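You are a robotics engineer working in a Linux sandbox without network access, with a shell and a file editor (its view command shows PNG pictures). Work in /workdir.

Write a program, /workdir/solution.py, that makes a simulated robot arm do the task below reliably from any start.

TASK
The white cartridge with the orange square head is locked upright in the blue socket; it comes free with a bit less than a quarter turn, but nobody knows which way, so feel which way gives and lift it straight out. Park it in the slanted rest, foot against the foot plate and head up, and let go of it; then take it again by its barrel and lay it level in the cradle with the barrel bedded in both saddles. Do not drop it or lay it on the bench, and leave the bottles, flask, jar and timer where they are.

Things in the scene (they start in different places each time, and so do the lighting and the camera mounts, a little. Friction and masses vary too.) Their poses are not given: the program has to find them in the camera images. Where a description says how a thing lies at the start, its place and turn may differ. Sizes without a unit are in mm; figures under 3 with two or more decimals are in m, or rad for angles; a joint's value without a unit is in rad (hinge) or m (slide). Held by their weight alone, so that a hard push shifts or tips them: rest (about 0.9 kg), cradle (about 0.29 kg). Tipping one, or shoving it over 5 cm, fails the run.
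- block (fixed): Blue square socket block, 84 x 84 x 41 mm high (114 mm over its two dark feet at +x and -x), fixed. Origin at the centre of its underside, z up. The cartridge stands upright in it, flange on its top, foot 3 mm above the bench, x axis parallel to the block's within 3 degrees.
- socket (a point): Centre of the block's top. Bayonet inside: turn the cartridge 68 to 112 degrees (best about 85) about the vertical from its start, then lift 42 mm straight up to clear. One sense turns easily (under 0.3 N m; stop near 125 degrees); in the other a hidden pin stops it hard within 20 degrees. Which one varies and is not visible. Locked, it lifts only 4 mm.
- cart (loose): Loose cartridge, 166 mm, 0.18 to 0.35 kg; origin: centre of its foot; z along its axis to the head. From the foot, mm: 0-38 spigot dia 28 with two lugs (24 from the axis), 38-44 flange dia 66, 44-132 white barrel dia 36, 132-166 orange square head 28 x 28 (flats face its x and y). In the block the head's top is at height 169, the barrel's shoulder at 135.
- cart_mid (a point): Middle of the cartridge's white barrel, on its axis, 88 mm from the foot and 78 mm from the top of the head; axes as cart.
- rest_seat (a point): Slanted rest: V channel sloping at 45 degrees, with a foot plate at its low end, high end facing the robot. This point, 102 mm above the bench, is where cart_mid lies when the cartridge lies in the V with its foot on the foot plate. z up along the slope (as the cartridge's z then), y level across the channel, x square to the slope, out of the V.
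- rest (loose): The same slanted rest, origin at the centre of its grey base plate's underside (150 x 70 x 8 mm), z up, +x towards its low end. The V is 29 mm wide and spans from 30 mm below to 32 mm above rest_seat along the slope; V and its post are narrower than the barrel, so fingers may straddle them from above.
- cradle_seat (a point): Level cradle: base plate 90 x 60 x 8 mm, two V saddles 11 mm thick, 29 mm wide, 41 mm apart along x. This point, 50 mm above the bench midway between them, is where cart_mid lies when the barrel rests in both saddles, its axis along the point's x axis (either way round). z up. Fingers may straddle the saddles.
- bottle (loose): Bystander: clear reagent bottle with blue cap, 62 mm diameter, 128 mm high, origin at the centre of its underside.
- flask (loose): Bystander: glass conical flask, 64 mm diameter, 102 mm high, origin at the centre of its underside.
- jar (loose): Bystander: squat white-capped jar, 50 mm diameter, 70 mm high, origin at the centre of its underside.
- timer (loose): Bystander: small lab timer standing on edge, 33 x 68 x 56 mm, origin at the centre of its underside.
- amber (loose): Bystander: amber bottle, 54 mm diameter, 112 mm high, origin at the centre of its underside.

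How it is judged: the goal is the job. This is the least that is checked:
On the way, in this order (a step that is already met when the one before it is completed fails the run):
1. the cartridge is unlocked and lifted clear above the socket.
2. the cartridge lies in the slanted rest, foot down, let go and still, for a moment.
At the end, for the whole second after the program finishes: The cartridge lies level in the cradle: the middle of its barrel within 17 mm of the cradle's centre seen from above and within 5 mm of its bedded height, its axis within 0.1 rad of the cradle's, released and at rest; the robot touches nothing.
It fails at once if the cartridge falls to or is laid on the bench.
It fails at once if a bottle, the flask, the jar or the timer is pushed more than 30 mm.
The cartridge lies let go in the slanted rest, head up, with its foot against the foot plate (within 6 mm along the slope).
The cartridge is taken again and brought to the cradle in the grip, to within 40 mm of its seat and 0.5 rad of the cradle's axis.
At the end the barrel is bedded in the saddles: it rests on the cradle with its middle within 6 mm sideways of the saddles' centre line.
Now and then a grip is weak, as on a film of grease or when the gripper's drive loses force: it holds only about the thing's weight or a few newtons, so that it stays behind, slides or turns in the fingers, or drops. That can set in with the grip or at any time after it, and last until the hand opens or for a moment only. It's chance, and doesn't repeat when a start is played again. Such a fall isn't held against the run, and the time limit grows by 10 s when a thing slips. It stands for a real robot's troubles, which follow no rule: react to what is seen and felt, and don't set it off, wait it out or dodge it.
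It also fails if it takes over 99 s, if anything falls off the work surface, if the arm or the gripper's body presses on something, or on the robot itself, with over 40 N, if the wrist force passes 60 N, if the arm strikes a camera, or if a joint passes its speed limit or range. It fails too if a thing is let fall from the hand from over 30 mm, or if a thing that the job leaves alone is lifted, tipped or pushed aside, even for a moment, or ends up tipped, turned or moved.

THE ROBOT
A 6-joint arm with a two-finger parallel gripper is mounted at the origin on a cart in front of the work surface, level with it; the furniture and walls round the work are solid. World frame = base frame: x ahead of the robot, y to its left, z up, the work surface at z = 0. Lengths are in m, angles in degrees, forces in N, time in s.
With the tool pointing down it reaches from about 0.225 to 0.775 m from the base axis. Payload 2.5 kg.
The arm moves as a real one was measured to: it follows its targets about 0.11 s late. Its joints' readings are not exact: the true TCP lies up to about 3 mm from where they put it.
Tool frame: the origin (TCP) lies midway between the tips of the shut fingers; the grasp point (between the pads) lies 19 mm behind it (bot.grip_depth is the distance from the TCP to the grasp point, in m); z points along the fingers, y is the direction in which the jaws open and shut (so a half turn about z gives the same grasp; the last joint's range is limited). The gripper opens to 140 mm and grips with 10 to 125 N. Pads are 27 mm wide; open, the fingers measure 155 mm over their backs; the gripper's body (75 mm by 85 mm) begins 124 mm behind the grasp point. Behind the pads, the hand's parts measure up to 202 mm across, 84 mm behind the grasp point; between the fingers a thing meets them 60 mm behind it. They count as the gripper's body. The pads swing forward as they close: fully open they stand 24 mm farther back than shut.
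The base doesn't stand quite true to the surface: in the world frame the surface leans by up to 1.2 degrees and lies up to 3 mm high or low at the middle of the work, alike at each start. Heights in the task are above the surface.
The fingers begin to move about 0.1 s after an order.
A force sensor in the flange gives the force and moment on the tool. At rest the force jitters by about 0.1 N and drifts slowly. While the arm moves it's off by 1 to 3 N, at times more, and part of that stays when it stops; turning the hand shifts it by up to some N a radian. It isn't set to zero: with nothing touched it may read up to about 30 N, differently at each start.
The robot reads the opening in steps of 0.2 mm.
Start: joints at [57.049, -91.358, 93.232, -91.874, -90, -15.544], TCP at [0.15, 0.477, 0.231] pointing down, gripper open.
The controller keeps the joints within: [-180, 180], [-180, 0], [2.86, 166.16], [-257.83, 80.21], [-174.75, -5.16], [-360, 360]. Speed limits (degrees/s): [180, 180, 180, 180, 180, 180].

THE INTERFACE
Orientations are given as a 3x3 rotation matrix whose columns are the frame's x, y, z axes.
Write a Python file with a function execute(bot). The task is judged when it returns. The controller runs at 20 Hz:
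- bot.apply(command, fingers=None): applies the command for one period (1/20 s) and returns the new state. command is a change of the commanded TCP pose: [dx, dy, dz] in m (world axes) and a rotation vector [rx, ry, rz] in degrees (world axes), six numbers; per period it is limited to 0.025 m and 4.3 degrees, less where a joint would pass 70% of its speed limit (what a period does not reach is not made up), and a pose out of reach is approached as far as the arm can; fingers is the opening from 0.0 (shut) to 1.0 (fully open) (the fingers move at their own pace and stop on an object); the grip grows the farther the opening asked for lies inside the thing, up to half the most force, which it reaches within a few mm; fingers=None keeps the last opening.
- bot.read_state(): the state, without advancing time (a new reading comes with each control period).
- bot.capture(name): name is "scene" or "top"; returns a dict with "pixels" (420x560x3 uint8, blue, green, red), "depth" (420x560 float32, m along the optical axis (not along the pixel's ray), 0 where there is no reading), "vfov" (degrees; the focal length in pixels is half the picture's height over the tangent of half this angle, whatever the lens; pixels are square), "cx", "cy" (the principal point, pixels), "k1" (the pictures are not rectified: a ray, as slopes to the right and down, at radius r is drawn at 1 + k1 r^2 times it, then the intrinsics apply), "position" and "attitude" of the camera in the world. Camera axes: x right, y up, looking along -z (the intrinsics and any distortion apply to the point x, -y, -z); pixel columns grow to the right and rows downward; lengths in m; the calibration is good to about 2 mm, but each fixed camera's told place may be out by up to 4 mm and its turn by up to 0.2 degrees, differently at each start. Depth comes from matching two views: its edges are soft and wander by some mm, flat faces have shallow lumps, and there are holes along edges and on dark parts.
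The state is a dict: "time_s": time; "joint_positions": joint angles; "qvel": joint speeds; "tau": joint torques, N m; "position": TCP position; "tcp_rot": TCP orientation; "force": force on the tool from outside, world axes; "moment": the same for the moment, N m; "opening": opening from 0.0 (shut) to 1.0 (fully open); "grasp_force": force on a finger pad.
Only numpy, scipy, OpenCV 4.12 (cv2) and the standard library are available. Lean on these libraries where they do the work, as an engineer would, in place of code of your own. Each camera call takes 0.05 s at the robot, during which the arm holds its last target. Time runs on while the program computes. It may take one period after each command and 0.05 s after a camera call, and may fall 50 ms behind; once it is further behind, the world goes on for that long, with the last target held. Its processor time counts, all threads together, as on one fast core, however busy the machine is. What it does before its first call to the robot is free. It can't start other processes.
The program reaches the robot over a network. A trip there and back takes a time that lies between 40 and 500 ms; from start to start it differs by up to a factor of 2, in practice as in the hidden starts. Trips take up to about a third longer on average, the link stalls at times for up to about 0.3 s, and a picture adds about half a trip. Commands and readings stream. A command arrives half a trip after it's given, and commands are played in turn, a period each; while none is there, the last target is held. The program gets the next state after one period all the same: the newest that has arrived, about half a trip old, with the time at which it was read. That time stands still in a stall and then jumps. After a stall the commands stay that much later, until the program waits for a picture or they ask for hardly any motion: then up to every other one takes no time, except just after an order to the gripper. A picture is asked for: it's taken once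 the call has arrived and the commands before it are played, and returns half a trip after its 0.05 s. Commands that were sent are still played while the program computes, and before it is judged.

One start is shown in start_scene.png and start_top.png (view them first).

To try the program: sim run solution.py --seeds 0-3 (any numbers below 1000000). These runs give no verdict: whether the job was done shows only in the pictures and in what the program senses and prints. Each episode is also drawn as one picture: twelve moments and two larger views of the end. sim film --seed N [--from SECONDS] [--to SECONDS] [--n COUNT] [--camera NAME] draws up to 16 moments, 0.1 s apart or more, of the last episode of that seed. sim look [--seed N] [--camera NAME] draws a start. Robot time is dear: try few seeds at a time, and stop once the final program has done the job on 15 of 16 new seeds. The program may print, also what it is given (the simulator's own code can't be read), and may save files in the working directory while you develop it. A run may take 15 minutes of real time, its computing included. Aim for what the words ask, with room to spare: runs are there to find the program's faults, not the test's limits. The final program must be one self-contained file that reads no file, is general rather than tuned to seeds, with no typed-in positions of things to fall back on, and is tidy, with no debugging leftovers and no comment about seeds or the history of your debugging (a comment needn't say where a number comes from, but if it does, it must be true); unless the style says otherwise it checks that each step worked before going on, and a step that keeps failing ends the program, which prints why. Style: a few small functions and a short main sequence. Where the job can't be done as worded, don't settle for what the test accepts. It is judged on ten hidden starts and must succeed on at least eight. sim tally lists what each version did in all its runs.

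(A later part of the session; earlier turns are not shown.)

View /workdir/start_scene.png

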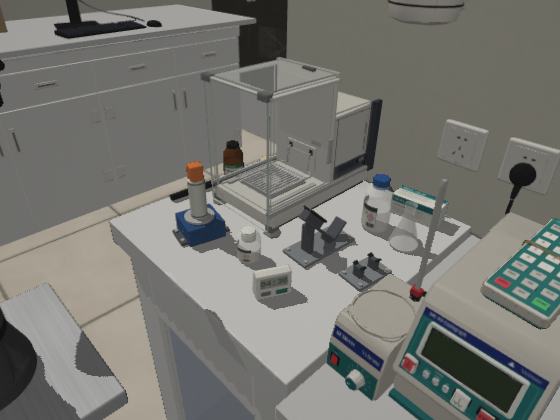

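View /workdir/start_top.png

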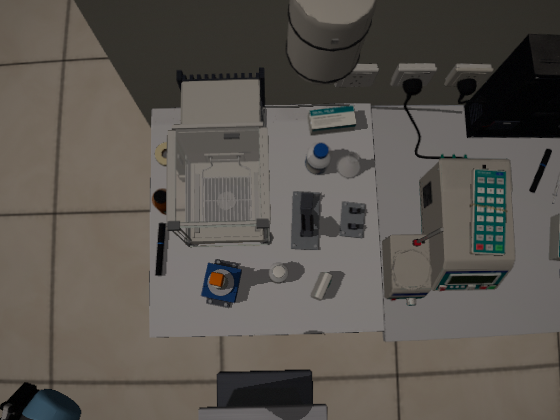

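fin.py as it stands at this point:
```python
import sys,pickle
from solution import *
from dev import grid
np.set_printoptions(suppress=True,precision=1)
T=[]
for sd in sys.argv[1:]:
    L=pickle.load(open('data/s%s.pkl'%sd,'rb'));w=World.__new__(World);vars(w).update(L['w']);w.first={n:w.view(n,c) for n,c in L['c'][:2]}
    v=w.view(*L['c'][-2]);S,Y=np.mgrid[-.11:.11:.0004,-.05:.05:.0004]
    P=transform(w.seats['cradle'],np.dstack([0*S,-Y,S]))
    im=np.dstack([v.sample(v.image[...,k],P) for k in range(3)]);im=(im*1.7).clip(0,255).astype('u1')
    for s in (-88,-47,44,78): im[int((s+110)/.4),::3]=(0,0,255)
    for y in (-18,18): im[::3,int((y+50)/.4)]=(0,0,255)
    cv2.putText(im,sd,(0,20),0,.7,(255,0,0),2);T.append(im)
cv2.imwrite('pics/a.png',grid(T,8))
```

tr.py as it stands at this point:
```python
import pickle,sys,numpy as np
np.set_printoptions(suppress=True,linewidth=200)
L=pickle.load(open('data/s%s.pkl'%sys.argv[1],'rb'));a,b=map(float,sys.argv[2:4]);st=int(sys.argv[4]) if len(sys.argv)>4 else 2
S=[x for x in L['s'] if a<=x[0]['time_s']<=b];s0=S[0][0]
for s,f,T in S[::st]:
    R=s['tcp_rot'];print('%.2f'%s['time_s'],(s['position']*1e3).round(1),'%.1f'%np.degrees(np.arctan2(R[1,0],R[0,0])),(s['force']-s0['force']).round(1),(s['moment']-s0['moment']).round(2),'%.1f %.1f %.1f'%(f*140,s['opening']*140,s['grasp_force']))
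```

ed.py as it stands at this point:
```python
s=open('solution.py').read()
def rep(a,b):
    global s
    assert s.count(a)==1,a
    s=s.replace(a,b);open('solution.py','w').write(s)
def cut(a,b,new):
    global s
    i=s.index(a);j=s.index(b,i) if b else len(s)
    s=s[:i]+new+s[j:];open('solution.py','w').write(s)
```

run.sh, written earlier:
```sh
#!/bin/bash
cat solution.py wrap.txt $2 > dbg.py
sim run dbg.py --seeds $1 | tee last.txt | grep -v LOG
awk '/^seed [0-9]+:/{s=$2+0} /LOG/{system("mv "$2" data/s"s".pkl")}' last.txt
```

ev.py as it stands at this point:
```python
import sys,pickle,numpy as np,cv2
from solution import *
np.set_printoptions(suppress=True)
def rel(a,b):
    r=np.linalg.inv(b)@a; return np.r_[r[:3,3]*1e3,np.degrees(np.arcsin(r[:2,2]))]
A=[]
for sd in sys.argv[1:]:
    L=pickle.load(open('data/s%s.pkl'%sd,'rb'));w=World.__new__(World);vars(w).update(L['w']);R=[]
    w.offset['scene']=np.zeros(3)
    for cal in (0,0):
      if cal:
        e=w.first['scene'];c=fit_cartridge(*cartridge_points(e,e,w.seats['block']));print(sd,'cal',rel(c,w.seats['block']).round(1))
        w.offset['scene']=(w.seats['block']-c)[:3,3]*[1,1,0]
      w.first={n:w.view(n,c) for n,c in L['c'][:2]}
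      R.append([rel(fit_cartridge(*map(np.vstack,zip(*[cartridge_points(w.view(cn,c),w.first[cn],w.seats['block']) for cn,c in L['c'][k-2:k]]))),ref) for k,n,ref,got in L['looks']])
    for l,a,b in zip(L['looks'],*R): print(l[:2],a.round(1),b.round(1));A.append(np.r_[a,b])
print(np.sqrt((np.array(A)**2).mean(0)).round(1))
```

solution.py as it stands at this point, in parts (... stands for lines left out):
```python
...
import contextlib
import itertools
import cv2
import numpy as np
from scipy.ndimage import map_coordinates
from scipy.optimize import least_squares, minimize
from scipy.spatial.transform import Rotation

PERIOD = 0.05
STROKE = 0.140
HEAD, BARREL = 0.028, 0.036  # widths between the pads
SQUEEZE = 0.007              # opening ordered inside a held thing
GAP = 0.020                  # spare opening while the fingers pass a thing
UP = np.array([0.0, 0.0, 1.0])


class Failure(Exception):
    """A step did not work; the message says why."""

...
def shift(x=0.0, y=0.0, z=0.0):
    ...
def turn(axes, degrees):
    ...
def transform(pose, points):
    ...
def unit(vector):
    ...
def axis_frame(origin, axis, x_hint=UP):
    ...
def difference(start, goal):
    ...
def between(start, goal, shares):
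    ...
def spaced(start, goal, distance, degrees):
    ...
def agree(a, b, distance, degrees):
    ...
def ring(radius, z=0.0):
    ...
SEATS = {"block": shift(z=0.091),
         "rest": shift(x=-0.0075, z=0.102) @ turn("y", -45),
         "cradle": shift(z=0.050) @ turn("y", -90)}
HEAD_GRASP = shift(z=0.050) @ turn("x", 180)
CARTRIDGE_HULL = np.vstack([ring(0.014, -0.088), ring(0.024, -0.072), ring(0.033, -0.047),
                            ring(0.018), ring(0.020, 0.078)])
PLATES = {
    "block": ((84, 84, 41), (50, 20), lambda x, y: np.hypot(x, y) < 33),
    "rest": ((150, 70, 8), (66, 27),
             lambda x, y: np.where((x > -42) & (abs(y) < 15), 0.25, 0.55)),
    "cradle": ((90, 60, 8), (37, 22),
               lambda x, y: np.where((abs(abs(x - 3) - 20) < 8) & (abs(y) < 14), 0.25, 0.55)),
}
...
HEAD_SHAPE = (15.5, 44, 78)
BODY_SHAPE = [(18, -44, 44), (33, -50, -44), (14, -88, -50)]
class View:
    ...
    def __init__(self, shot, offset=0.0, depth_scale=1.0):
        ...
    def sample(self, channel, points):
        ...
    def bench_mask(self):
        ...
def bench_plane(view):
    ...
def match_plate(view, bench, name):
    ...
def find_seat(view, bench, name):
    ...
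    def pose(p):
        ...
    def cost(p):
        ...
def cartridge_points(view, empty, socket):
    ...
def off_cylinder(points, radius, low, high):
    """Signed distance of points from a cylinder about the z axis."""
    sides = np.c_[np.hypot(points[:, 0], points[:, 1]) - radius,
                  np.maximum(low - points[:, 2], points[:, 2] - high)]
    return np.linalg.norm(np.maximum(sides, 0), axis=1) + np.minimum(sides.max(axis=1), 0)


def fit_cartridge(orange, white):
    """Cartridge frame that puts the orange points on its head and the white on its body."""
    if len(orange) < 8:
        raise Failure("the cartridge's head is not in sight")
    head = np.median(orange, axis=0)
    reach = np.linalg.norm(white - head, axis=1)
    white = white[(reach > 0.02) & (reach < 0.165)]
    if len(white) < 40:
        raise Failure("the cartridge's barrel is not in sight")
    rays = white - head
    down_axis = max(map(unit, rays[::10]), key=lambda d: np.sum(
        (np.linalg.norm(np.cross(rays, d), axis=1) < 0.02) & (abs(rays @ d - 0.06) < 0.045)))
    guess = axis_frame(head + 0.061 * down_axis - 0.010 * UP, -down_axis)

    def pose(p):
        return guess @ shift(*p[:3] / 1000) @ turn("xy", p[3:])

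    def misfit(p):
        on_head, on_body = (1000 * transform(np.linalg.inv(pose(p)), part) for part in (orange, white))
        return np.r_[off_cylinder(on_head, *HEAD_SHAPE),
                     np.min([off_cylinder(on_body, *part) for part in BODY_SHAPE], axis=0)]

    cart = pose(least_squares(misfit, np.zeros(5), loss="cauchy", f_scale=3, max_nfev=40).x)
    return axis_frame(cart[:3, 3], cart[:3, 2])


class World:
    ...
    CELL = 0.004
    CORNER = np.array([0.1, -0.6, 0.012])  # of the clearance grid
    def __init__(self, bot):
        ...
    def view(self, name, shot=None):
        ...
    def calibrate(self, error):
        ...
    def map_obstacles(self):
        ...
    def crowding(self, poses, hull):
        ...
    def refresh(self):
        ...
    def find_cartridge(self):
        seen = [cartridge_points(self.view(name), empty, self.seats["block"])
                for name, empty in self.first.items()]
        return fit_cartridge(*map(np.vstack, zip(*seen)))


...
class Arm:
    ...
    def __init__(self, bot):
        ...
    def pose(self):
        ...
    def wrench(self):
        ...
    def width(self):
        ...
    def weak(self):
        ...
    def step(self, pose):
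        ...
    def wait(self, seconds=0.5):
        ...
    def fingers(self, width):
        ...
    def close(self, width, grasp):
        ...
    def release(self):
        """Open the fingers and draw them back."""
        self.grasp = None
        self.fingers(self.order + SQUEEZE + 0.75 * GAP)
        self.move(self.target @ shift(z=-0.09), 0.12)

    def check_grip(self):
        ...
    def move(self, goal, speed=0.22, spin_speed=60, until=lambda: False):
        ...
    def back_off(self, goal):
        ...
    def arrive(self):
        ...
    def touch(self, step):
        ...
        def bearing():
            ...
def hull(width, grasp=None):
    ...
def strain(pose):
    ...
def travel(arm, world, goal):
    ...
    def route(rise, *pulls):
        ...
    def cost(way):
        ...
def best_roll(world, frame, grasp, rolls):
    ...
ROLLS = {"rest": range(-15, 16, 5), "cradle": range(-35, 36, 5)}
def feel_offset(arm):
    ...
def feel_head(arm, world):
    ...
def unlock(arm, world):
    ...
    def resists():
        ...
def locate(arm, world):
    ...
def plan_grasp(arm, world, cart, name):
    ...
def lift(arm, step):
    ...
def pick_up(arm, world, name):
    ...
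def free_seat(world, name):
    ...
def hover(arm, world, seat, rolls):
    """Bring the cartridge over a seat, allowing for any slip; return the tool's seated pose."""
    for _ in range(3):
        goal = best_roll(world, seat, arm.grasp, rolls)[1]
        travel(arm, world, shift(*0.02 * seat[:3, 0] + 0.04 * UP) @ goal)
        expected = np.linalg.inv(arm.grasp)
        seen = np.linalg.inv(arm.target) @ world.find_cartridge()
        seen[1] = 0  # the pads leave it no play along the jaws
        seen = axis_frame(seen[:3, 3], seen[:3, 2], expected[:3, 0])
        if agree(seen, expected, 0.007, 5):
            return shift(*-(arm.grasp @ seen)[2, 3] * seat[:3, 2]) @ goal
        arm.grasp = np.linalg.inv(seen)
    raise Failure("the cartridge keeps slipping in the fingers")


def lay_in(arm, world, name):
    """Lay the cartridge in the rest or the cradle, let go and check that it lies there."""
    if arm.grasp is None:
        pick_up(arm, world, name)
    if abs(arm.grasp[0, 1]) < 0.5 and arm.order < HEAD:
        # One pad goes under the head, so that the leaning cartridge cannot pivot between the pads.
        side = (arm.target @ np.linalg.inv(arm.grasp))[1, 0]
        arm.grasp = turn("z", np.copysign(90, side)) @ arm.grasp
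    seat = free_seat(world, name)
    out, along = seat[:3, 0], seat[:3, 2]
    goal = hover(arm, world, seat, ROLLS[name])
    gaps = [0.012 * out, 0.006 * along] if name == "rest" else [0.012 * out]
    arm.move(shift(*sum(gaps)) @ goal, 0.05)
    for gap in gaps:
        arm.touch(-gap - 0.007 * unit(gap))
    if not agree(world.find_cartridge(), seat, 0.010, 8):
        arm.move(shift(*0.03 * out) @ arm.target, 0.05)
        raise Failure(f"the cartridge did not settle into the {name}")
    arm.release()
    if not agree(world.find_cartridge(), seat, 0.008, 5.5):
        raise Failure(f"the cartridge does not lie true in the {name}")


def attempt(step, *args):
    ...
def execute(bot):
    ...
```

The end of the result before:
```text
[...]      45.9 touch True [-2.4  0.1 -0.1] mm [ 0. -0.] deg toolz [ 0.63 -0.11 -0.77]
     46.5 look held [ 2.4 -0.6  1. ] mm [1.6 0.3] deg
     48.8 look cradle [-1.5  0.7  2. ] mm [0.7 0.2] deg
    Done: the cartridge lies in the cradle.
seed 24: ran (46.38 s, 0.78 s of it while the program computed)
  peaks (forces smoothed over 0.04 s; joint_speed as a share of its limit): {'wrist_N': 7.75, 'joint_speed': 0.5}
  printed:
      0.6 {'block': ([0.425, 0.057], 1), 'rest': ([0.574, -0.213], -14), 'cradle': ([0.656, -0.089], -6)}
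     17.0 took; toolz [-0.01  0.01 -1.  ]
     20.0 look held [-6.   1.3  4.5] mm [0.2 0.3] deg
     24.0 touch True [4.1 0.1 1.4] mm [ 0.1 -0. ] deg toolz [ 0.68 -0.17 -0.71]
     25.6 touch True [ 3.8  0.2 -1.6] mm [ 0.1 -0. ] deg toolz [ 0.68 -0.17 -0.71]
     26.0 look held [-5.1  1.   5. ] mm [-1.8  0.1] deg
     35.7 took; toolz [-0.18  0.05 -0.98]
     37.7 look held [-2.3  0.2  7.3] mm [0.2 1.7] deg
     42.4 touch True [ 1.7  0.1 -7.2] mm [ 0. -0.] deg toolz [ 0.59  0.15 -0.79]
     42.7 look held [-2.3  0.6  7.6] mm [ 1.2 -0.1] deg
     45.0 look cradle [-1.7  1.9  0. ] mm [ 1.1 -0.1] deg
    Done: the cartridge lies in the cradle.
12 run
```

```bash
cd /workdir; python3 fin.py 11 13 15 16 17 18 19 20 21 22 23 24; sed -i 's/for cal in (0,0)/for cal in (0,1)/' ev.py; python3 ev.py 10 13 15 16 19 20 21 22 23 24 3 4 5 6| grep -E 'cal|cradle|^\['; python3 tr.py 21 34 54 8
```

View /workdir/pics/a.png

```text
10 cal [ 1.9  5.9 -0.5 -1.6 -0. ]
(16, 'cradle') [-0.8  3.2  0.6  1.5  1.4] [-0.2 -1.6  2.6  0.8  0.6]
13 cal [-3.4  3.3 -0.6 -0.9 -0.3]
(16, 'cradle') [ 0.3  0.5 -3.1  0.7  2.3] [ 0.7 -2.2 -5.4  0.5  1.2]
15 cal [-0.5 -2.3 -0.8  0.2  1.4]
(16, 'cradle') [-0.4 -1.8 -0.2  1.1  0.5] [-0.6 -0.1 -1.1  1.2  0.7]
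16 cal [ 2.5  4.9  0.5 -0.  -0.4]
(16, 'cradle') [-0.2  5.1  0.   1.8  0.7] [0.  1.  2.4 1.5 0.3]
19 cal [-5.   0.8 -2.5 -2.4  1.4]
(18, 'cradle') [-1.3  0.9  1.2  0.8  0.7] [-1.2 -1.1 -2.9  0.8  0.3]
20 cal [-23.1 -31.4  -3.5   4.4   2.1]
(16, 'cradle') [-1.  -5.7  1.1  0.2 -1.3] [ 0.1  2.1 -7.6  0.9 -0.4]
21 cal [-2.9 -1.9 -2.5 -0.7  0.5]
(20, 'cradle') [-1.2 -1.1  0.1  1.   0.8] [-1.2  0.1 -3.1  1.1  1. ]
22 cal [-3.7  2.3 -1.9 -0.7  0.4]
(16, 'cradle') [-1.1 -1.1  0.3  1.2  0.2] [-1.1 -1.2 -3.7  1.2  0.2]
23 cal [-4.8 -0.5 -3.  -0.2  1.3]
(16, 'cradle') [-1.5  0.7  2.   0.7  0.2] [-1.5  0.3 -2.6  0.8  0.1]
24 cal [-3.8  1.4 -0.4 -0.3  1.5]
(16, 'cradle') [-1.7  1.9  0.   1.1 -0.1] [-1.7  1.4 -3.5  1.1 -0.4]
3 cal [-1.4  3.  -0.3  0.2 -0.1]
(16, 'cradle') [-1.5  0.8  6.6 -0.9  0.8] [-1.4 -1.3  4.3 -1.   0.5]
4 cal [-6.3 -0.4  0.5  0.9  1.5]
(16, 'cradle') [-1.5 -0.3  3.9  0.8  0.8] [-1.3 -1.5 -2.2  0.9  0.7]
5 cal [-0.6  5.  -1.4 -0.3  0.2]
(18, 'cradle') [-2.   1.9  0.8  0.4  1.3] [-1.6 -2.2  1.1  0.2  0.3]
6 cal [-11.9 -30.9  -2.6   2.9   1.6]
(16, 'cradle') [-1.2 -0.2  1.8  0.8  1.1] [0.9 4.7 2.9 1.4 1.4]
[2.4 2.4 2.7 1.1 1.2 2.  3.7 2.6 1.2 1.8]
34.00 [639.  -88.5 205.2] -45.4 [0. 0. 0.] [0. 0. 0.] 56.0 55.9 0.0
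34.41 [668.4 -93.6 205.3] -23.6 [-0.  -0.1 -0.9] [-0.01 -0.51 -0.06] 56.0 55.9 0.0
34.81 [686.  -96.2 202.1] -10.9 [ 0.8 -0.1  0.3] [ 0.14 -0.81 -0.1 ] 56.0 55.9 0.0
35.20 [685.8 -96.3 188.3] -10.7 [-0.  -0.6  0. ] [ 0.14 -0.77 -0.09] 56.0 55.9 0.0
35.60 [684.3 -91.5 165.3] -10.7 [-0.1  0.3  0.5] [ 0.14 -0.77 -0.09] 56.0 55.9 0.0
36.00 [681.6 -83.9 130.3] -10.7 [ 0.3  0.3 -0.2] [ 0.12 -0.78 -0.1 ] 56.0 55.9 0.0
36.41 [680.6 -80.7 114.9] -10.7 [-0.1  0.3  0.1] [ 0.11 -0.8  -0.1 ] 56.0 55.9 0.0
36.81 [679.2 -76.6  95.6] -10.7 [ 0.  -0.2  0. ] [ 0.13 -0.77 -0.09] 56.0 55.9 0.0
37.20 [678.9 -75.5  90.7] -10.7 [ 0.8 -0.2  0.8] [ 0.14 -0.76 -0.09] 29.0 42.7 0.0
37.61 [678.9 -75.9  91. ] -10.7 [ 0.4 -1.7 -1. ] [-0.53 -0.95 -0.04] 29.0 34.2 32.8
38.00 [678.9 -75.9  90.8] -10.7 [ 0.2 -1.4  1. ] [-0.4 -0.7 -0. ] 31.7 34.9 19.4
38.40 [678.9 -75.6  90.7] -10.7 [ 1.   0.3 -0.8] [ 0.11 -0.79 -0.11] 51.0 42.7 0.0
38.80 [678.9 -75.5  90.7] -10.7 [ 0.8 -0.  -1. ] [ 0.1  -0.78 -0.11] 51.0 51.0 0.0
39.20 [679.3 -77.1  98. ] -10.7 [ 0.5 -0.  -1. ] [ 0.12 -0.77 -0.11] 51.0 51.0 0.0
39.60 [682.6 -86.5 142. ] -10.7 [ 0.2  0.6 -0.3] [ 0.1  -0.81 -0.09] 51.0 51.0 0.0
40.50 [685.1 -94.2 179.7] -10.7 [ 0.6  0.1 -0.8] [ 0.11 -0.78 -0.09] 56.0 54.4 0.0
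40.89 [685.6 -95.4 188.3] -10.7 [ 1.   0.1 -0.1] [ 0.12 -0.76 -0.11] 56.0 55.9 0.0
41.29 [685.2 -93.8 176.4] -10.7 [ 0.5 -0.4 -0.4] [ 0.09 -0.8  -0.1 ] 56.0 55.9 0.0
41.70 [681.8 -84.7 133.8] -10.7 [-0.4  0.1 -1.1] [ 0.11 -0.8  -0.08] 56.0 55.9 0.0
42.09 [681.  -81.8 120.2] -10.7 [ 0.3 -0.4  0.5] [ 0.15 -0.79 -0.07] 56.0 55.9 0.0
42.49 [679.6 -77.7 100.7] -10.7 [0.7 0.2 0.1] [ 0.12 -0.76 -0.1 ] 56.0 55.9 0.0
42.88 [678.9 -75.6  90.7] -10.7 [ 0.3 -0.2 -0.4] [ 0.12 -0.8  -0.1 ] 35.8 49.6 0.0
43.30 [678.9 -75.9  91.1] -10.7 [-2.2 -2.2  3.8] [-0.2  -0.09  0.17] 29.0 32.7 61.5
43.69 [678.9 -75.9  91.1] -10.7 [-1.5 -1.8  2.8] [-0.26 -0.17  0.17] 29.0 32.7 61.5
44.08 [679.7 -75.8  93.3] -10.7 [-0.8 -1.4 -5.6] [-0.69 -0.62  0.02] 29.0 32.7 61.4
44.49 [681.1 -75.6  96.7] -10.7 [ 0.4 -0.1 -3.2] [-0.15 -0.85 -0.08] 29.0 32.4 62.1
44.89 [681.  -75.6  96.5] -10.7 [ 0.7 -0.4 -2.8] [-0.16 -0.88 -0.09] 29.0 32.4 62.1
45.29 [681.  -75.7  96.1] -10.7 [ 1.  -1.4 -1. ] [-0.15 -1.01 -0.1 ] 29.0 32.4 62.3
45.69 [681.  -75.8  96.1] -10.7 [ 0.4 -0.4 -3.9] [-0.14 -0.92 -0.09] 45.5 34.7 21.2
46.09 [681.1 -75.7  96.4] -10.7 [ 0.6 -0.2 -0.7] [ 0.11 -0.78 -0.1 ] 51.0 51.0 0.0
46.49 [681.  -75.8  96.8] -10.7 [ 0.3  0.2 -1.1] [ 0.1  -0.79 -0.1 ] 51.0 51.0 0.0
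46.89 [683.6 -83.1 131. ] -10.7 [ 0.1  0.1 -1. ] [ 0.09 -0.81 -0.09] 51.0 51.0 0.0
47.79 [687.3 -94.4 184.2] -10.7 [ 0.7 -0.  -0.6] [ 0.11 -0.8  -0.1 ] 56.0 51.0 0.0
48.19 [687.2 -94.6 188.1] -10.7 [ 0.2 -0.2 -0.9] [ 0.12 -0.82 -0.08] 56.0 55.9 0.0
48.58 [685.8 -95.8 186.3] -10.7 [ 0.5 -0.3  0.4] [ 0.11 -0.78 -0.09] 56.0 55.9 0.0
48.98 [683.  -87.6 147.5] -10.7 [ 1.1 -0.5 -0.7] [ 0.12 -0.78 -0.1 ] 56.0 55.9 0.0
49.38 [681.5 -83.2 126.7] -10.7 [ 0.5 -0.3  0.4] [ 0.12 -0.77 -0.09] 56.0 55.9 0.0
49.79 [680.1 -79.1 107.6] -10.7 [0.3 0.1 0. ] [ 0.12 -0.76 -0.1 ] 56.0 55.9 0.0
50.18 [678.9 -75.7  91.6] -10.7 [ 0.5  0.2 -0.5] [ 0.11 -0.78 -0.12] 45.9 55.9 0.0
50.58 [679.  -75.4  91. ] -10.7 [-1.5  1.4  3.8] [ 0.71 -0.36 -0.02] 29.0 33.9 38.6
50.98 [679.  -75.4  91.1] -10.7 [-1.2  1.3  4.9] [ 0.76 -0.23 -0.  ] 29.0 32.7 61.6
51.39 [679.1 -75.5  91.6] -10.7 [-0.7 -0.4 -4.4] [-0.41 -0.68 -0.03] 29.0 32.7 61.4
51.79 [680.7 -75.7  95.8] -10.7 [ 0.2 -1.  -2.6] [-0.22 -0.84 -0.05] 29.0 32.7 61.5
52.18 [682.8 -75.6 101.5] -10.7 [ 0.5 -0.3 -3.6] [-0.09 -0.82 -0.08] 29.0 32.7 61.6
52.58 [689.1 -75.7 118.5] -10.7 [ 0.3 -0.1 -3.3] [-0.08 -0.84 -0.09] 29.0 32.7 61.6
53.11 [695.  -76.  134.4] -10.7 [ 1.8  0.6 -3.9] [-0.04 -0.94 -0.15] 29.0 32.7 61.6
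53.52 [ 664.1 -121.8  134.6] -12.2 [ 1.7 -0.4 -3.7] [ 0.22 -0.18 -0.1 ] 29.0 32.7 61.6
53.90 [ 617.7 -188.4  134.3] -13.3 [ 1.9 -0.9 -1.5] [ 0.64  0.89 -0.14] 29.0 32.7 61.7
```

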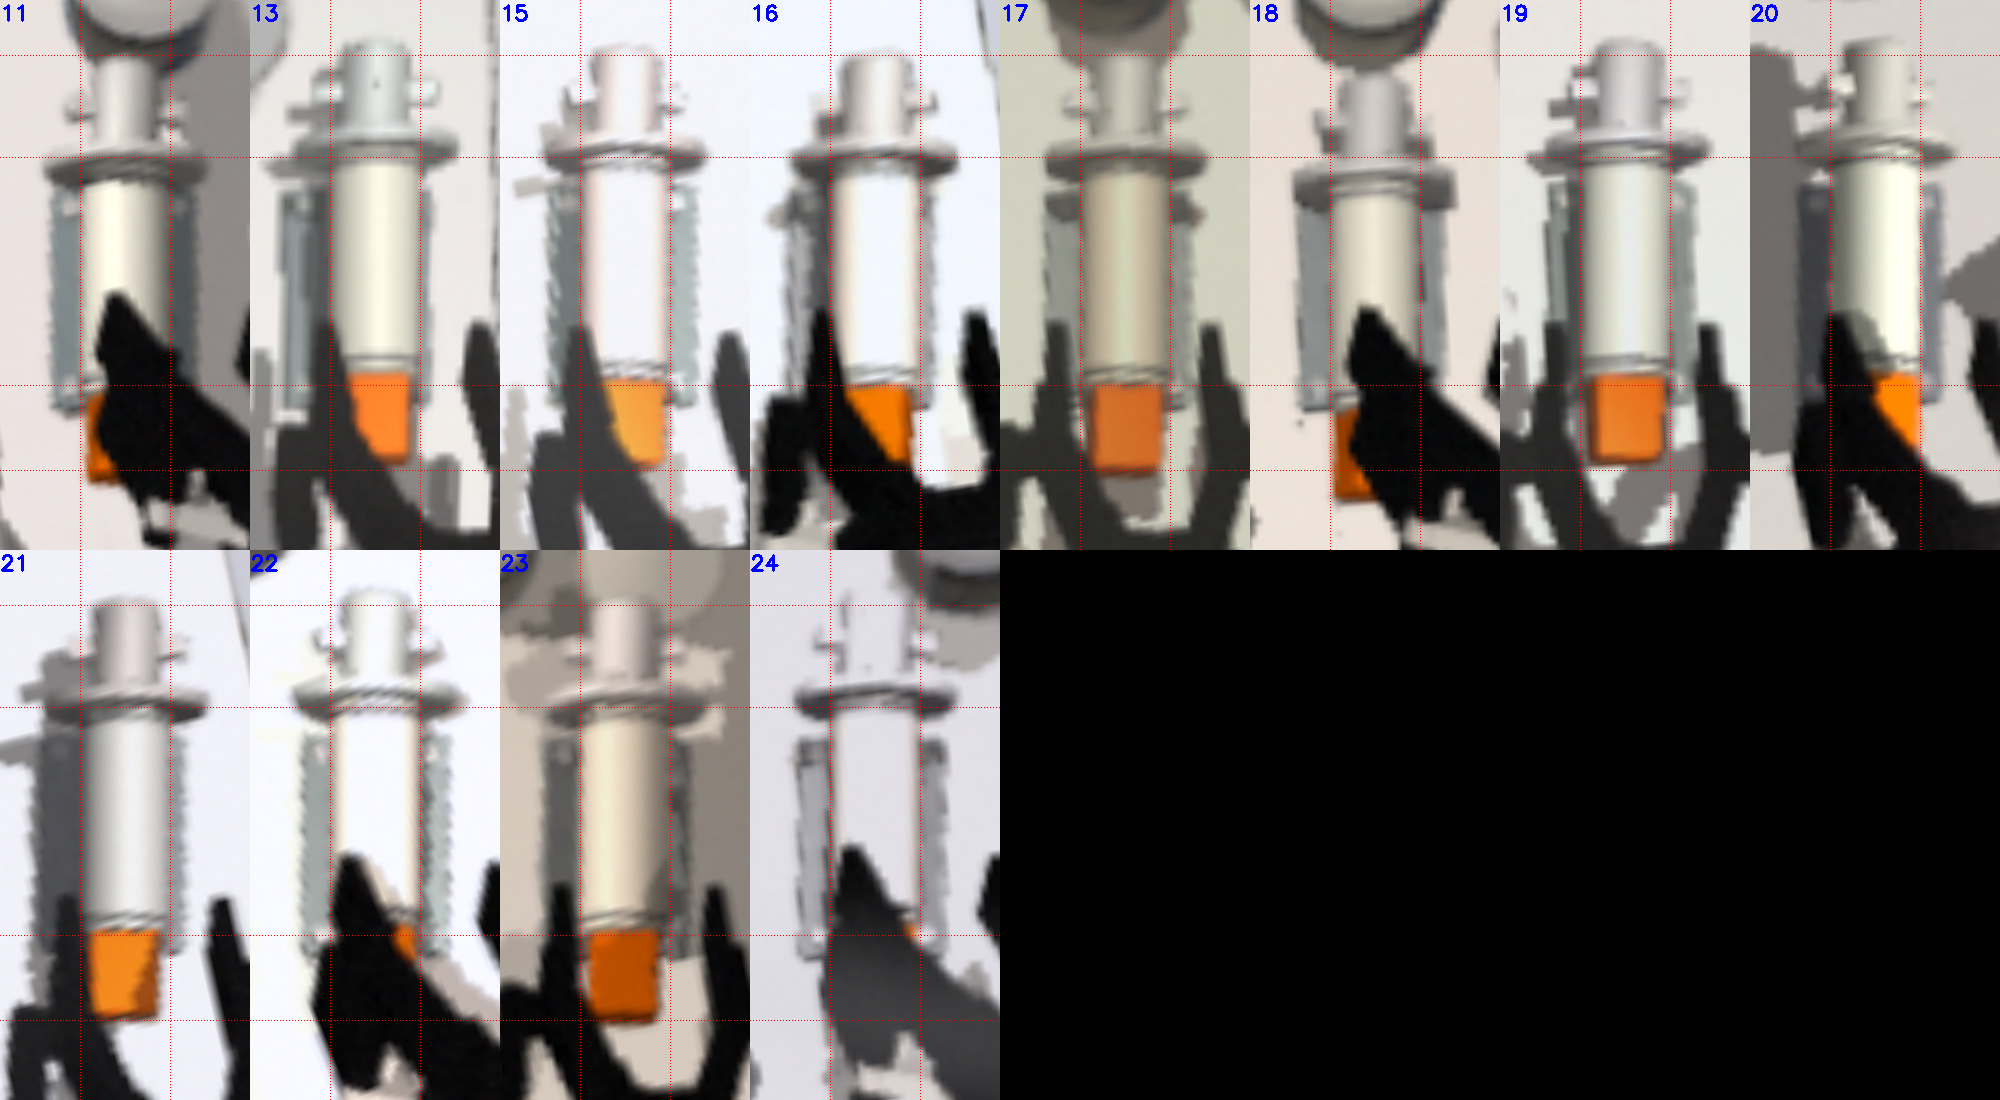

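```bash
cd /workdir; python3 - <<'E'
from ed import *
rep('''            return shift(*-(arm.grasp @ seen)[2, 3] * seat[:3, 2]) @ goal''','''            slid = (arm.grasp @ seen)[2, 3] / 2  # picture and grasp are about equally exact
            return shift(*-slid * seat[:3, 2]) @ goal''')
rep('0.006 * along]','0.007 * along]')
rep('GAP = 0.020 ','GAP = 0.016 ');rep('0.75 * GAP','GAP')
rep('def fit_cartridge(orange, white):','def fit_cartridge(orange, white, eye):')
rep('head + 0.061 * down_axis - 0.010 * UP','head + 0.061 * down_axis + 0.014 * unit(head - eye)')
rep('fit_cartridge(*map(np.vstack, zip(*seen)))','fit_cartridge(*map(np.vstack, zip(*seen)), self.first["scene"].eye)')
E
sed -i "s/w.seats\['block'\]));print/w.seats['block']),e.eye);print/; s/\[k-2:k\]\])))/[k-2:k]])),w.first['scene'].eye)/" ev.py;  python3 ev.py 10 13 15 16 19 20 21 22 23 24 3 4 5 6| grep -E 'cal|^\['
cat > drop.txt <<'E'
_ap=B.apply
def ap(s,c,f=None):
    a=G['arm'];T=a.target
    if 'n' not in G and a.grasp is not None and T[1,3]<-.06 and T[0,3]>.33: G['n']=8;say('TEST DROP',T[:3,3].round(3))
    if G.get('n',0)>0: G['n']-=1;f=.3
    return _ap(s,c,f)
B.apply=ap
E
./run.sh 25-28 drop.txt
```

```text
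10 cal [ 1.9  5.9 -0.5 -1.6 -0. ]
13 cal [-3.4  3.3 -0.6 -0.9 -0.3]
15 cal [-0.5 -2.3 -0.8  0.2  1.4]
16 cal [ 2.5  4.9  0.4 -0.1 -0.4]
19 cal [-5.   0.8 -2.5 -2.4  1.4]
20 cal [-3.6 -4.7 -3.3 -2.4  2.2]
21 cal [-2.9 -1.9 -2.5 -0.7  0.5]
22 cal [-3.7  2.3 -1.9 -0.7  0.4]
23 cal [-4.8 -0.5 -3.1 -0.1  1.3]
24 cal [-3.8  1.4 -0.4 -0.3  1.5]
3 cal [-1.4  3.  -0.3  0.2 -0.1]
4 cal [-6.3 -0.4  0.4  0.8  1.5]
5 cal [-0.6  5.  -1.2 -0.3  0.3]
6 cal [-1.8  0.2 -2.7  0.1 -0.6]
[2.3 2.4 2.6 1.1 1.2 2.  1.6 2.1 1.1 0.8]
seed 25: ran (67.73 s, 1.29 s of it while the program computed)
  peaks (forces smoothed over 0.04 s; joint_speed as a share of its limit): {'wrist_N': 4.86, 'joint_speed': 0.7}
  printed:
      0.6 {'block': ([0.445, 0.003], -7), 'rest': ([0.614, -0.266], -17), 'cradle': ([0.678, -0.127], -7)}
      9.5 felt [ 4.7  0.8 -0. ]
     14.2 unlocked
     16.4 took; toolz [-0.01  0.01 -1.  ]
     17.3 TEST DROP [ 0.487 -0.062  0.24 ]
     18.1 FAIL lay_in the cartridge is not in the fingers
    Trying again: the cartridge is not in the fingers.
     18.5 look block [  -2.2 -141.1  -65.4] mm [-52.  -36.8] deg
     23.7 look block [  -3.4 -139.6  -66.6] mm [-53.4 -35.4] deg
     24.1 look block [  -3.5 -139.5  -66.3] mm [-53.  -35.8] deg
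     35.9 took; toolz [ 0.74  0.41 -0.53]
     40.7 look held [-4.1 -5.4 -5.5] mm [0.  0.9] deg
     45.5 touch True [ 1.5 -0.   9.8] mm [-0.  0.] deg toolz [ 0.08 -0.02 -1.  ]
     47.5 touch True [ 1.5 -0.   6.5] mm [-0.  0.] deg toolz [ 0.08 -0.02 -1.  ]
     47.9 look held [-4.5 -5.1 -4.9] mm [-1.1 -0.2] deg
     50.3 look rest [-4.5 -5.3  0.8] mm [1.1 0.4] deg
     50.6 look rest [-4.2 -5.9  0.9] mm [0.4 0.2] deg
     56.1 took; toolz [-0.09  0.03 -1.  ]
     58.2 look held [-0.6 -5.3  4.8] mm [0.4 0.8] deg
     63.5 touch True [-0.1 -0.   1.6] mm [-0.  0.] deg toolz [ 0.64 -0.   -0.77]
     63.9 look held [-0.3 -4.2  3.6] mm [0.9 0.1] deg
     66.4 look cradle [-2.1 -5.   5.9] mm [ 1.2 -0.2] deg
    Done: the cartridge lies in the cradle.
    low pad force 17.7..23.0 s, median 0.0 N
    fastest 26.4 [-120.  -10.  -17.   88.  -17. -125.]
seed 26: stopped at 32.72 s: the arm or the gripper's body pressed on something with over 40 N (gripper body/arm wrist3 on stirrer_c1) (32.72 s, 1.11 s of it while the program computed)
  peaks (forces smoothed over 0.04 s; joint_speed as a share of its limit): {'wrist_N': 42.22, 'joint_speed': 0.33}
  printed:
      0.5 {'block': ([0.46, 0.132], 12), 'rest': ([0.634, -0.096], -15), 'cradle': ([0.635, -0.223], -6)}
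      8.6 felt [ 4.3 -2.6 -0. ]
     15.1 unlocked
     17.3 took; toolz [-0.01  0.01 -1.  ]
     20.7 TEST DROP [ 0.494 -0.062  0.241]
     21.4 FAIL lay_in the cartridge is not in the fingers
    Trying again: the cartridge is not in the fingers.
     21.8 look cradle [-22.3  18.6 103.6] mm [ -6.9 -73.3] deg
     27.2 look cradle [-24.3   2.5 103. ] mm [ -8.9 -72.5] deg
     27.6 look cradle [-24.7   2.8 103.9] mm [ -9.2 -71.9] deg
    low pad force 21.2..26.4 s, median 0.0 N
    fastest 21.0 [ -6.  25.   8. -60.   5.  13.]
seed 27: stopped at 54.43 s: the arm or the gripper's body pressed on something with over 40 N (gripper body/arm wrist3 on stirrer_c1) (54.43 s, 2.59 s of it while the program computed)
  peaks (forces smoothed over 0.04 s; joint_speed as a share of its limit): {'wrist_N': 48.46, 'joint_speed': 0.39}
  printed:
      0.6 {'block': ([0.466, 0.12], -10), 'rest': ([0.602, -0.211], -5), 'cradle': ([0.668, -0.104], -22)}
      9.5 felt [-0.4  1.5  0. ]
     16.5 unlocked
     18.6 FAIL pick_up the grip is weak
    Trying again: the grip is weak.
     19.2 look block [-1.1  4.7 -0.7] mm [-1.2  0.6] deg
     24.9 took; toolz [-0.01  0.01 -1.  ]
     27.1 TEST DROP [ 0.451 -0.064  0.24 ]
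     27.8 FAIL lay_in the cartridge is not in the fingers
    Trying again: the cartridge is not in the fingers.
     28.1 look rest [-144.5    3.2   38.8] mm [ 10.6 -63.8] deg
     33.7 look rest [-188.8  -34.    88. ] mm [ 27.  -28.1] deg
     34.2 look rest [-188.2  -33.5   88.6] mm [ 26. -28.] deg
     40.7 FAIL pick_up the hand or the cartridge ran into something
     40.7 FAIL lay_in the hand or the cartridge ran into something
    Trying again: the hand or the cartridge ran into something.
     41.2 look rest [-197.8  -40.2  100.6] mm [ 26.7 -29.1] deg
     41.4 FAIL pick_up the hand or the cartridge ran into something
     41.4 FAIL lay_in the hand or the cartridge ran into something
    Trying again: the hand or the cartridge ran into something.
     41.9 look rest [-199.   -43.   102.4] mm [ 24.6 -28.6] deg
     48.0 look rest [-196.6  -37.1   90.7] mm [ 25.1 -36.2] deg
     48.5 look rest [-190.4  -34.3   81.2] mm [ 22.  -46.3] deg
     49.0 look rest [-196.5  -38.4   90. ] mm [ 25.2 -35.9] deg
     49.5 look rest [-196.3  -38.4   90.2] mm [ 25.3 -35.8] deg
    low pad force 10.7..32.5 s, median 8.7 N
    fastest 51.3 [-52.  -7.   1.  21.   6. -71.]
seed 28: stopped at 28.87 s: the arm or the gripper's body pressed on something with over 40 N (gripper body on stirrer_c1) (28.87 s, 1.25 s of it while the program computed)
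  peaks (forces smoothed over 0.04 s; joint_speed as a share of its limit): {'wrist_N': 31.31, 'joint_speed': 0.38}
  printed:
      0.6 {'block': ([0.417, 0.184], -27), 'rest': ([0.601, -0.267], -9), 'cradle': ([0.635, -0.123], -18)}
      8.2 felt [ 1.8 -5.2 -0.1]
     12.9 unlocked
     15.2 took; toolz [-0.01  0.01 -1.  ]
     16.9 TEST DROP [ 0.465 -0.067  0.24 ]
     17.7 FAIL lay_in the cartridge is not in the fingers
    Trying again: the cartridge is not in the fingers.
     18.0 look rest [-120.1   20.3   12.2] mm [ -0.  -78.9] deg
     23.2 look rest [-122.3   21.6   13.3] mm [ -0.5 -77.6] deg
     23.6 look rest [-123.    16.6   12.3] mm [ -0.7 -78.4] deg
     24.0 look rest [-122.1   19.7   12.9] mm [  0.  -78.1] deg
    low pad force 17.4..22.4 s, median 0.0 N
    fastest 20.6 [ 68.  19.  -7. -19. -21.  20.]
seed 25 drawn, picture: /workdir/pics/film_51_25.png
seed 26 drawn, picture: /workdir/pics/film_51_26.png
seed 27 drawn, picture: /workdir/pics/film_51_27.png
seed 28 drawn, picture: /workdir/pics/film_51_28.png
4 run
```

View /workdir/pics/film_51_26.png

View /workdir/pics/film_51_27.png

```bash
cd /workdir; python3 tr.py 27 10 18 8;  python3 tr.py 25 23.5 33 6
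```

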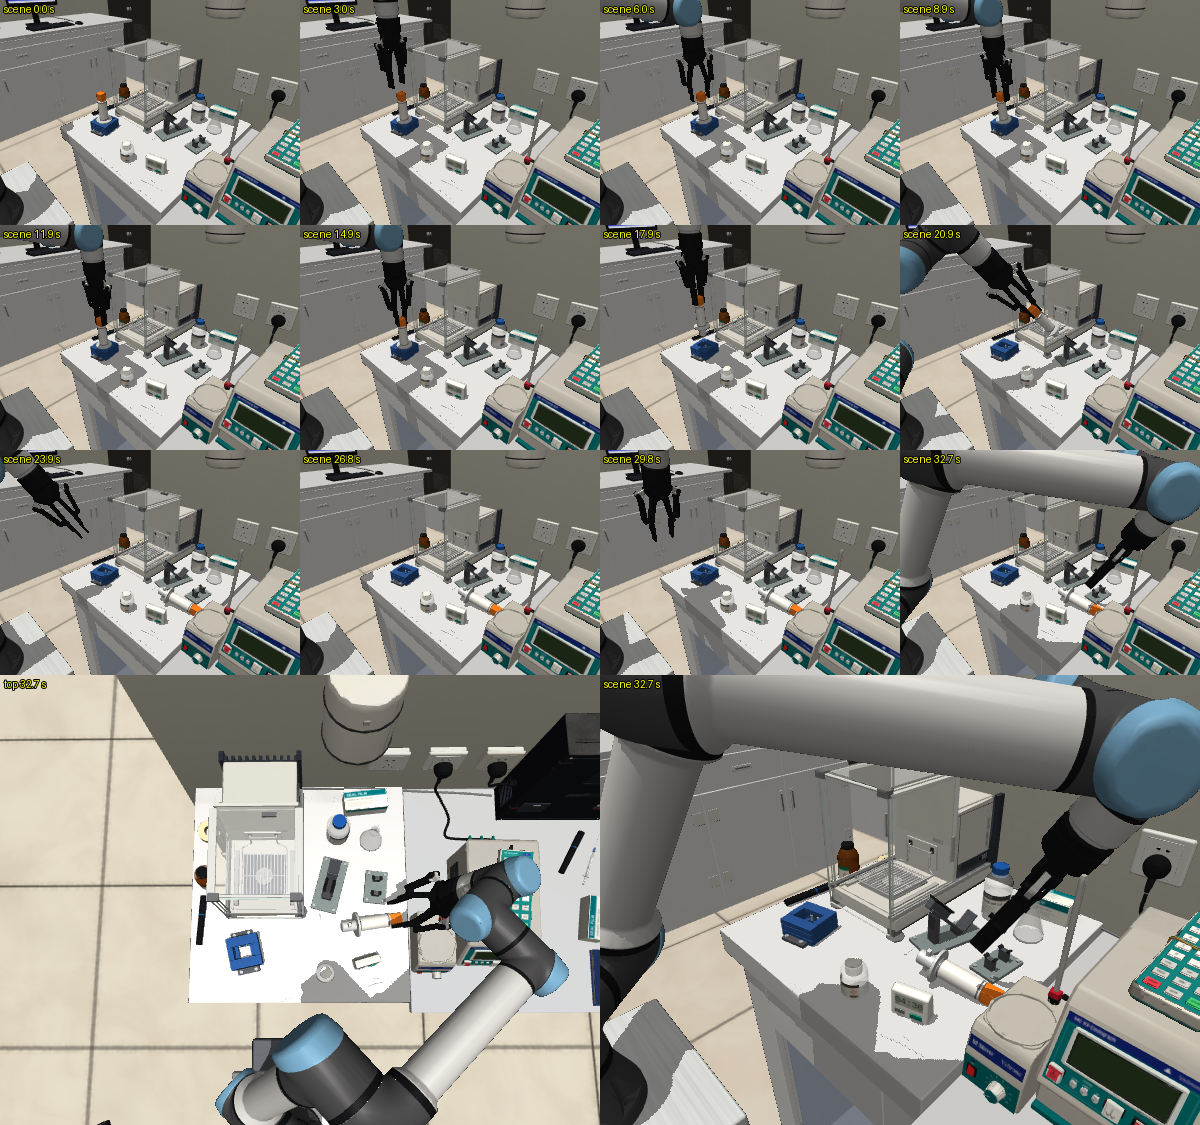

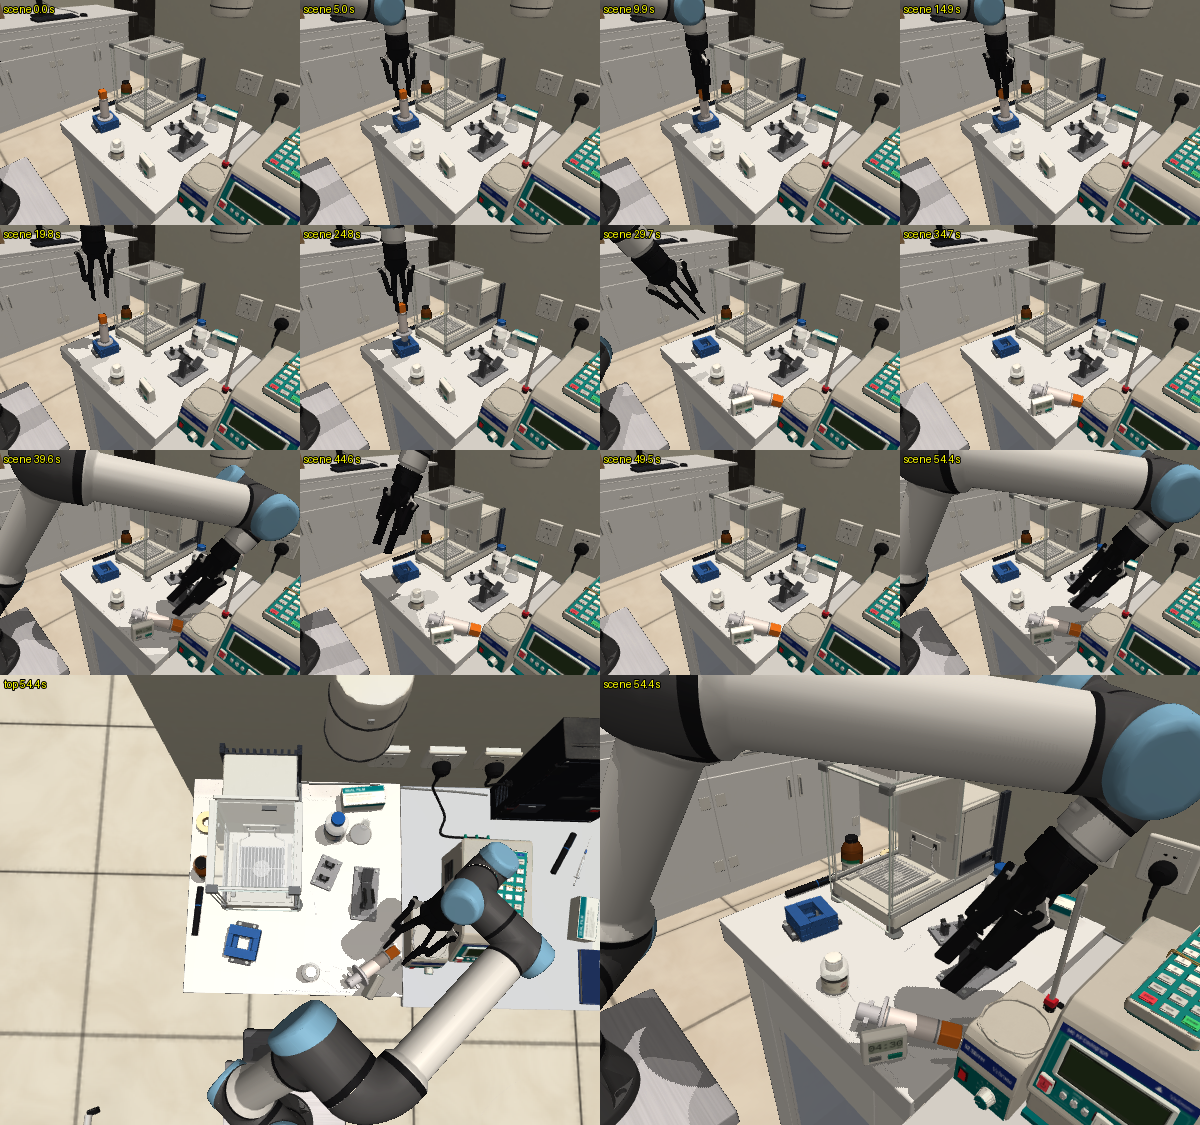

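```text
10.04 [465.5 120.6 139.9] -9.8 [0. 0. 0.] [0. 0. 0.] 39.5 57.9 0.0
10.43 [465.6 121.  139.9] -9.8 [-1.   0.5  4.3] [0.29 0.18 0.01] 21.0 27.1 28.2
10.84 [465.6 121.  139.9] -9.8 [-0.5  0.5 -0.4] [-0.04 -0.1   0.  ] 21.0 27.7 8.8
11.24 [465.6 120.9 139.9] -11.7 [ 0.1  0.1 -0.1] [-0.21 -0.08  0.02] 21.0 27.7 8.7
11.64 [465.7 121.2 140. ] -19.2 [-0.   2.2  0.5] [ 0.7  -0.33  0.04] 21.0 27.7 8.7
12.03 [465.7 121.4 139.9] -26.8 [-0.3  3.4  0.1] [ 1.02 -0.26  0.19] 21.0 29.0 8.8
12.43 [465.6 121.2 139.9] -29.0 [-1.9  2.2 -0. ] [ 0.46 -0.05  0.06] 21.0 30.7 3.1
12.83 [465.5 121.  139.8] -14.0 [-1.2 -0.2  0.3] [-0.25  0.26 -0.01] 21.0 27.7 8.7
13.24 [465.5 120.9 139.8] -9.7 [-0.4  0.1 -0.2] [-0.25  0.22 -0.01] 21.0 27.7 8.7
13.63 [465.5 120.9 139.8] -6.3 [-0.1  0.4 -0.5] [-0.22  0.17 -0.01] 21.0 27.7 8.7
14.03 [465.5 120.9 139.8] 1.3 [ 0.6 -0.7 -0.8] [-0.2   0.09  0.  ] 21.0 27.7 8.7
14.40 [465.5 120.9 139.8] 8.4 [ 1.7 -0.5 -0.4] [-0.2   0.06  0.  ] 21.0 27.7 8.8
14.84 [465.5 120.9 139.8] 17.0 [ 1.5  0.1 -1.2] [-0.16  0.    0.01] 21.0 27.7 8.8
15.24 [465.5 120.9 139.8] 22.6 [ 1.6  0.  -0.9] [-0.14 -0.02  0.01] 21.0 27.7 8.7
15.63 [465.5 120.9 139.8] 34.8 [ 2.6  0.5 -0.7] [-0.12 -0.19  0.02] 21.0 27.7 8.7
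16.04 [465.6 120.9 139.9] 50.8 [ 4.8  1.  -0.6] [-0.19 -0.34  0.02] 21.0 27.7 8.8
16.44 [465.7 120.9 139.9] 66.5 [ 5.1  2.5 -0.3] [-0.09 -0.35  0.04] 21.0 27.7 8.8
16.83 [465.7 120.9 139.9] 77.0 [5.7 2.9 0.5] [-0.07 -0.4   0.03] 26.8 27.7 8.9
17.24 [465.6 121.  139.9] 77.2 [5.4 3.8 0.5] [ 0.15 -0.2   0.06] 44.0 37.8 0.0
17.63 [465.6 121.  139.9] 77.2 [5.6 4.1 0.6] [ 0.15 -0.2   0.05] 44.0 44.0 0.0
24.33 [149.6 477.1 231.2] 72.6 [0. 0. 0.] [0. 0. 0.] 52.0 21.1 0.0
24.63 [155.1 461.3 231.1] 71.6 [-0.2  1.6  0.5] [0.14 0.03 0.01] 52.0 51.8 0.0
24.93 [174.5 403.5 231.5] 68.2 [-0.3  0.2  1.3] [-0.17  0.13  0.02] 52.0 52.0 0.0
25.23 [195.5 341.1 231.5] 64.6 [ 0.7 -0.5 -0.5] [-0.31  0.28  0.04] 52.0 52.0 0.0
25.53 [216.4 278.5 231.5] 61.0 [-1.   0.3  0.4] [-0.44  0.41  0.06] 52.0 52.0 0.0
25.82 [236.  217.8 231.2] 57.6 [ 0.5 -1.2  0.2] [-0.72  0.55  0.04] 52.0 52.0 0.0
26.13 [250.  168.6 230.2] 54.9 [-0.   0.   0.8] [-0.67  0.66  0.08] 52.0 52.0 0.0
26.43 [257.8 132.8 227.3] 52.7 [-0.4  2.6  0.1] [-0.52  0.76  0.19] 52.0 52.0 0.0
26.74 [282.3  72.9 228. ] 48.9 [-0.   1.  -0.1] [-0.75  0.86  0.14] 52.0 52.0 0.0
27.03 [302.5  12.7 228.1] 45.0 [ 0.4 -1.   0.3] [-0.81  1.    0.16] 52.0 52.0 0.0
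27.34 [324.  -51.3 228.1] 40.2 [-0.2  0.3  0.1] [-0.87  1.13  0.17] 52.0 52.0 0.0
27.64 [ 343.9 -110.5  228. ] 35.2 [-0.   0.6 -0.7] [-1.01  1.28  0.09] 52.0 52.0 0.0
27.93 [ 348.8 -125.2  216.1] 33.9 [0.9 0.4 1.5] [-0.84  1.18  0.2 ] 52.0 52.0 0.0
28.23 [ 348.9 -125.5  154. ] 33.8 [-0.1  0.9 -0.9] [-0.9   1.27  0.19] 52.0 52.0 0.0
28.53 [ 348.8 -125.4   89.1] 33.8 [ 0.4  0.5 -1.2] [-0.95  1.37  0.19] 52.0 52.0 0.0
28.83 [ 348.9 -125.    64. ] 33.8 [-0.5  0.6  0. ] [-0.92  1.3   0.2 ] 52.0 52.0 0.0
29.13 [ 348.9 -125.1   63.7] 33.8 [0.  0.8 0.3] [-0.91  1.29  0.19] 52.0 52.0 0.0
29.43 [ 348.9 -125.1   63.7] 33.8 [-0.1  0.8  0.1] [-0.91  1.29  0.19] 52.0 52.0 0.0
29.74 [ 348.9 -125.1   63.7] 33.8 [-0.   0.7  0.4] [-0.91  1.29  0.2 ] 52.0 52.0 0.0
30.04 [ 348.9 -125.1   63.7] 33.8 [0.2 0.7 0.2] [-0.91  1.29  0.19] 52.0 52.0 0.0
30.34 [ 349.5 -126.7   63.8] 33.7 [0.  1.2 0.2] [-0.88  1.3   0.24] 52.0 52.0 0.0
30.63 [ 354.2 -137.9   64.7] 32.4 [-0.1  1.3  0.2] [-0.91  1.33  0.2 ] 52.0 52.0 0.0
30.93 [ 359.8 -151.3   65.8] 30.9 [-0.5  0.3  0.3] [-0.91  1.37  0.21] 52.0 52.0 0.0
31.24 [ 365.2 -164.4   66.8] 29.3 [-0.2  0.7  0.3] [-0.93  1.42  0.19] 52.0 52.0 0.0
31.54 [ 371.8 -164.8   63.3] 28.9 [-0.5  0.9  0.8] [-0.92  1.42  0.21] 52.0 52.0 0.0
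31.83 [ 393.8 -152.6   47.4] 28.9 [-0.5  0.9 -0.8] [-0.89  1.41  0.2 ] 52.0 52.0 0.0
32.13 [ 410.4 -143.2   35.6] 28.9 [ 0.2 -0.   0.1] [-0.9   1.42  0.2 ] 52.0 52.0 0.0
32.43 [ 417.6 -139.4   30.4] 28.9 [-0.2 -0.1  1.5] [-0.92  1.4   0.18] 52.0 52.0 0.1
32.73 [ 428.  -133.6   23. ] 28.9 [0.3 0.  0.5] [-0.92  1.4   0.19] 52.0 52.0 0.1
```

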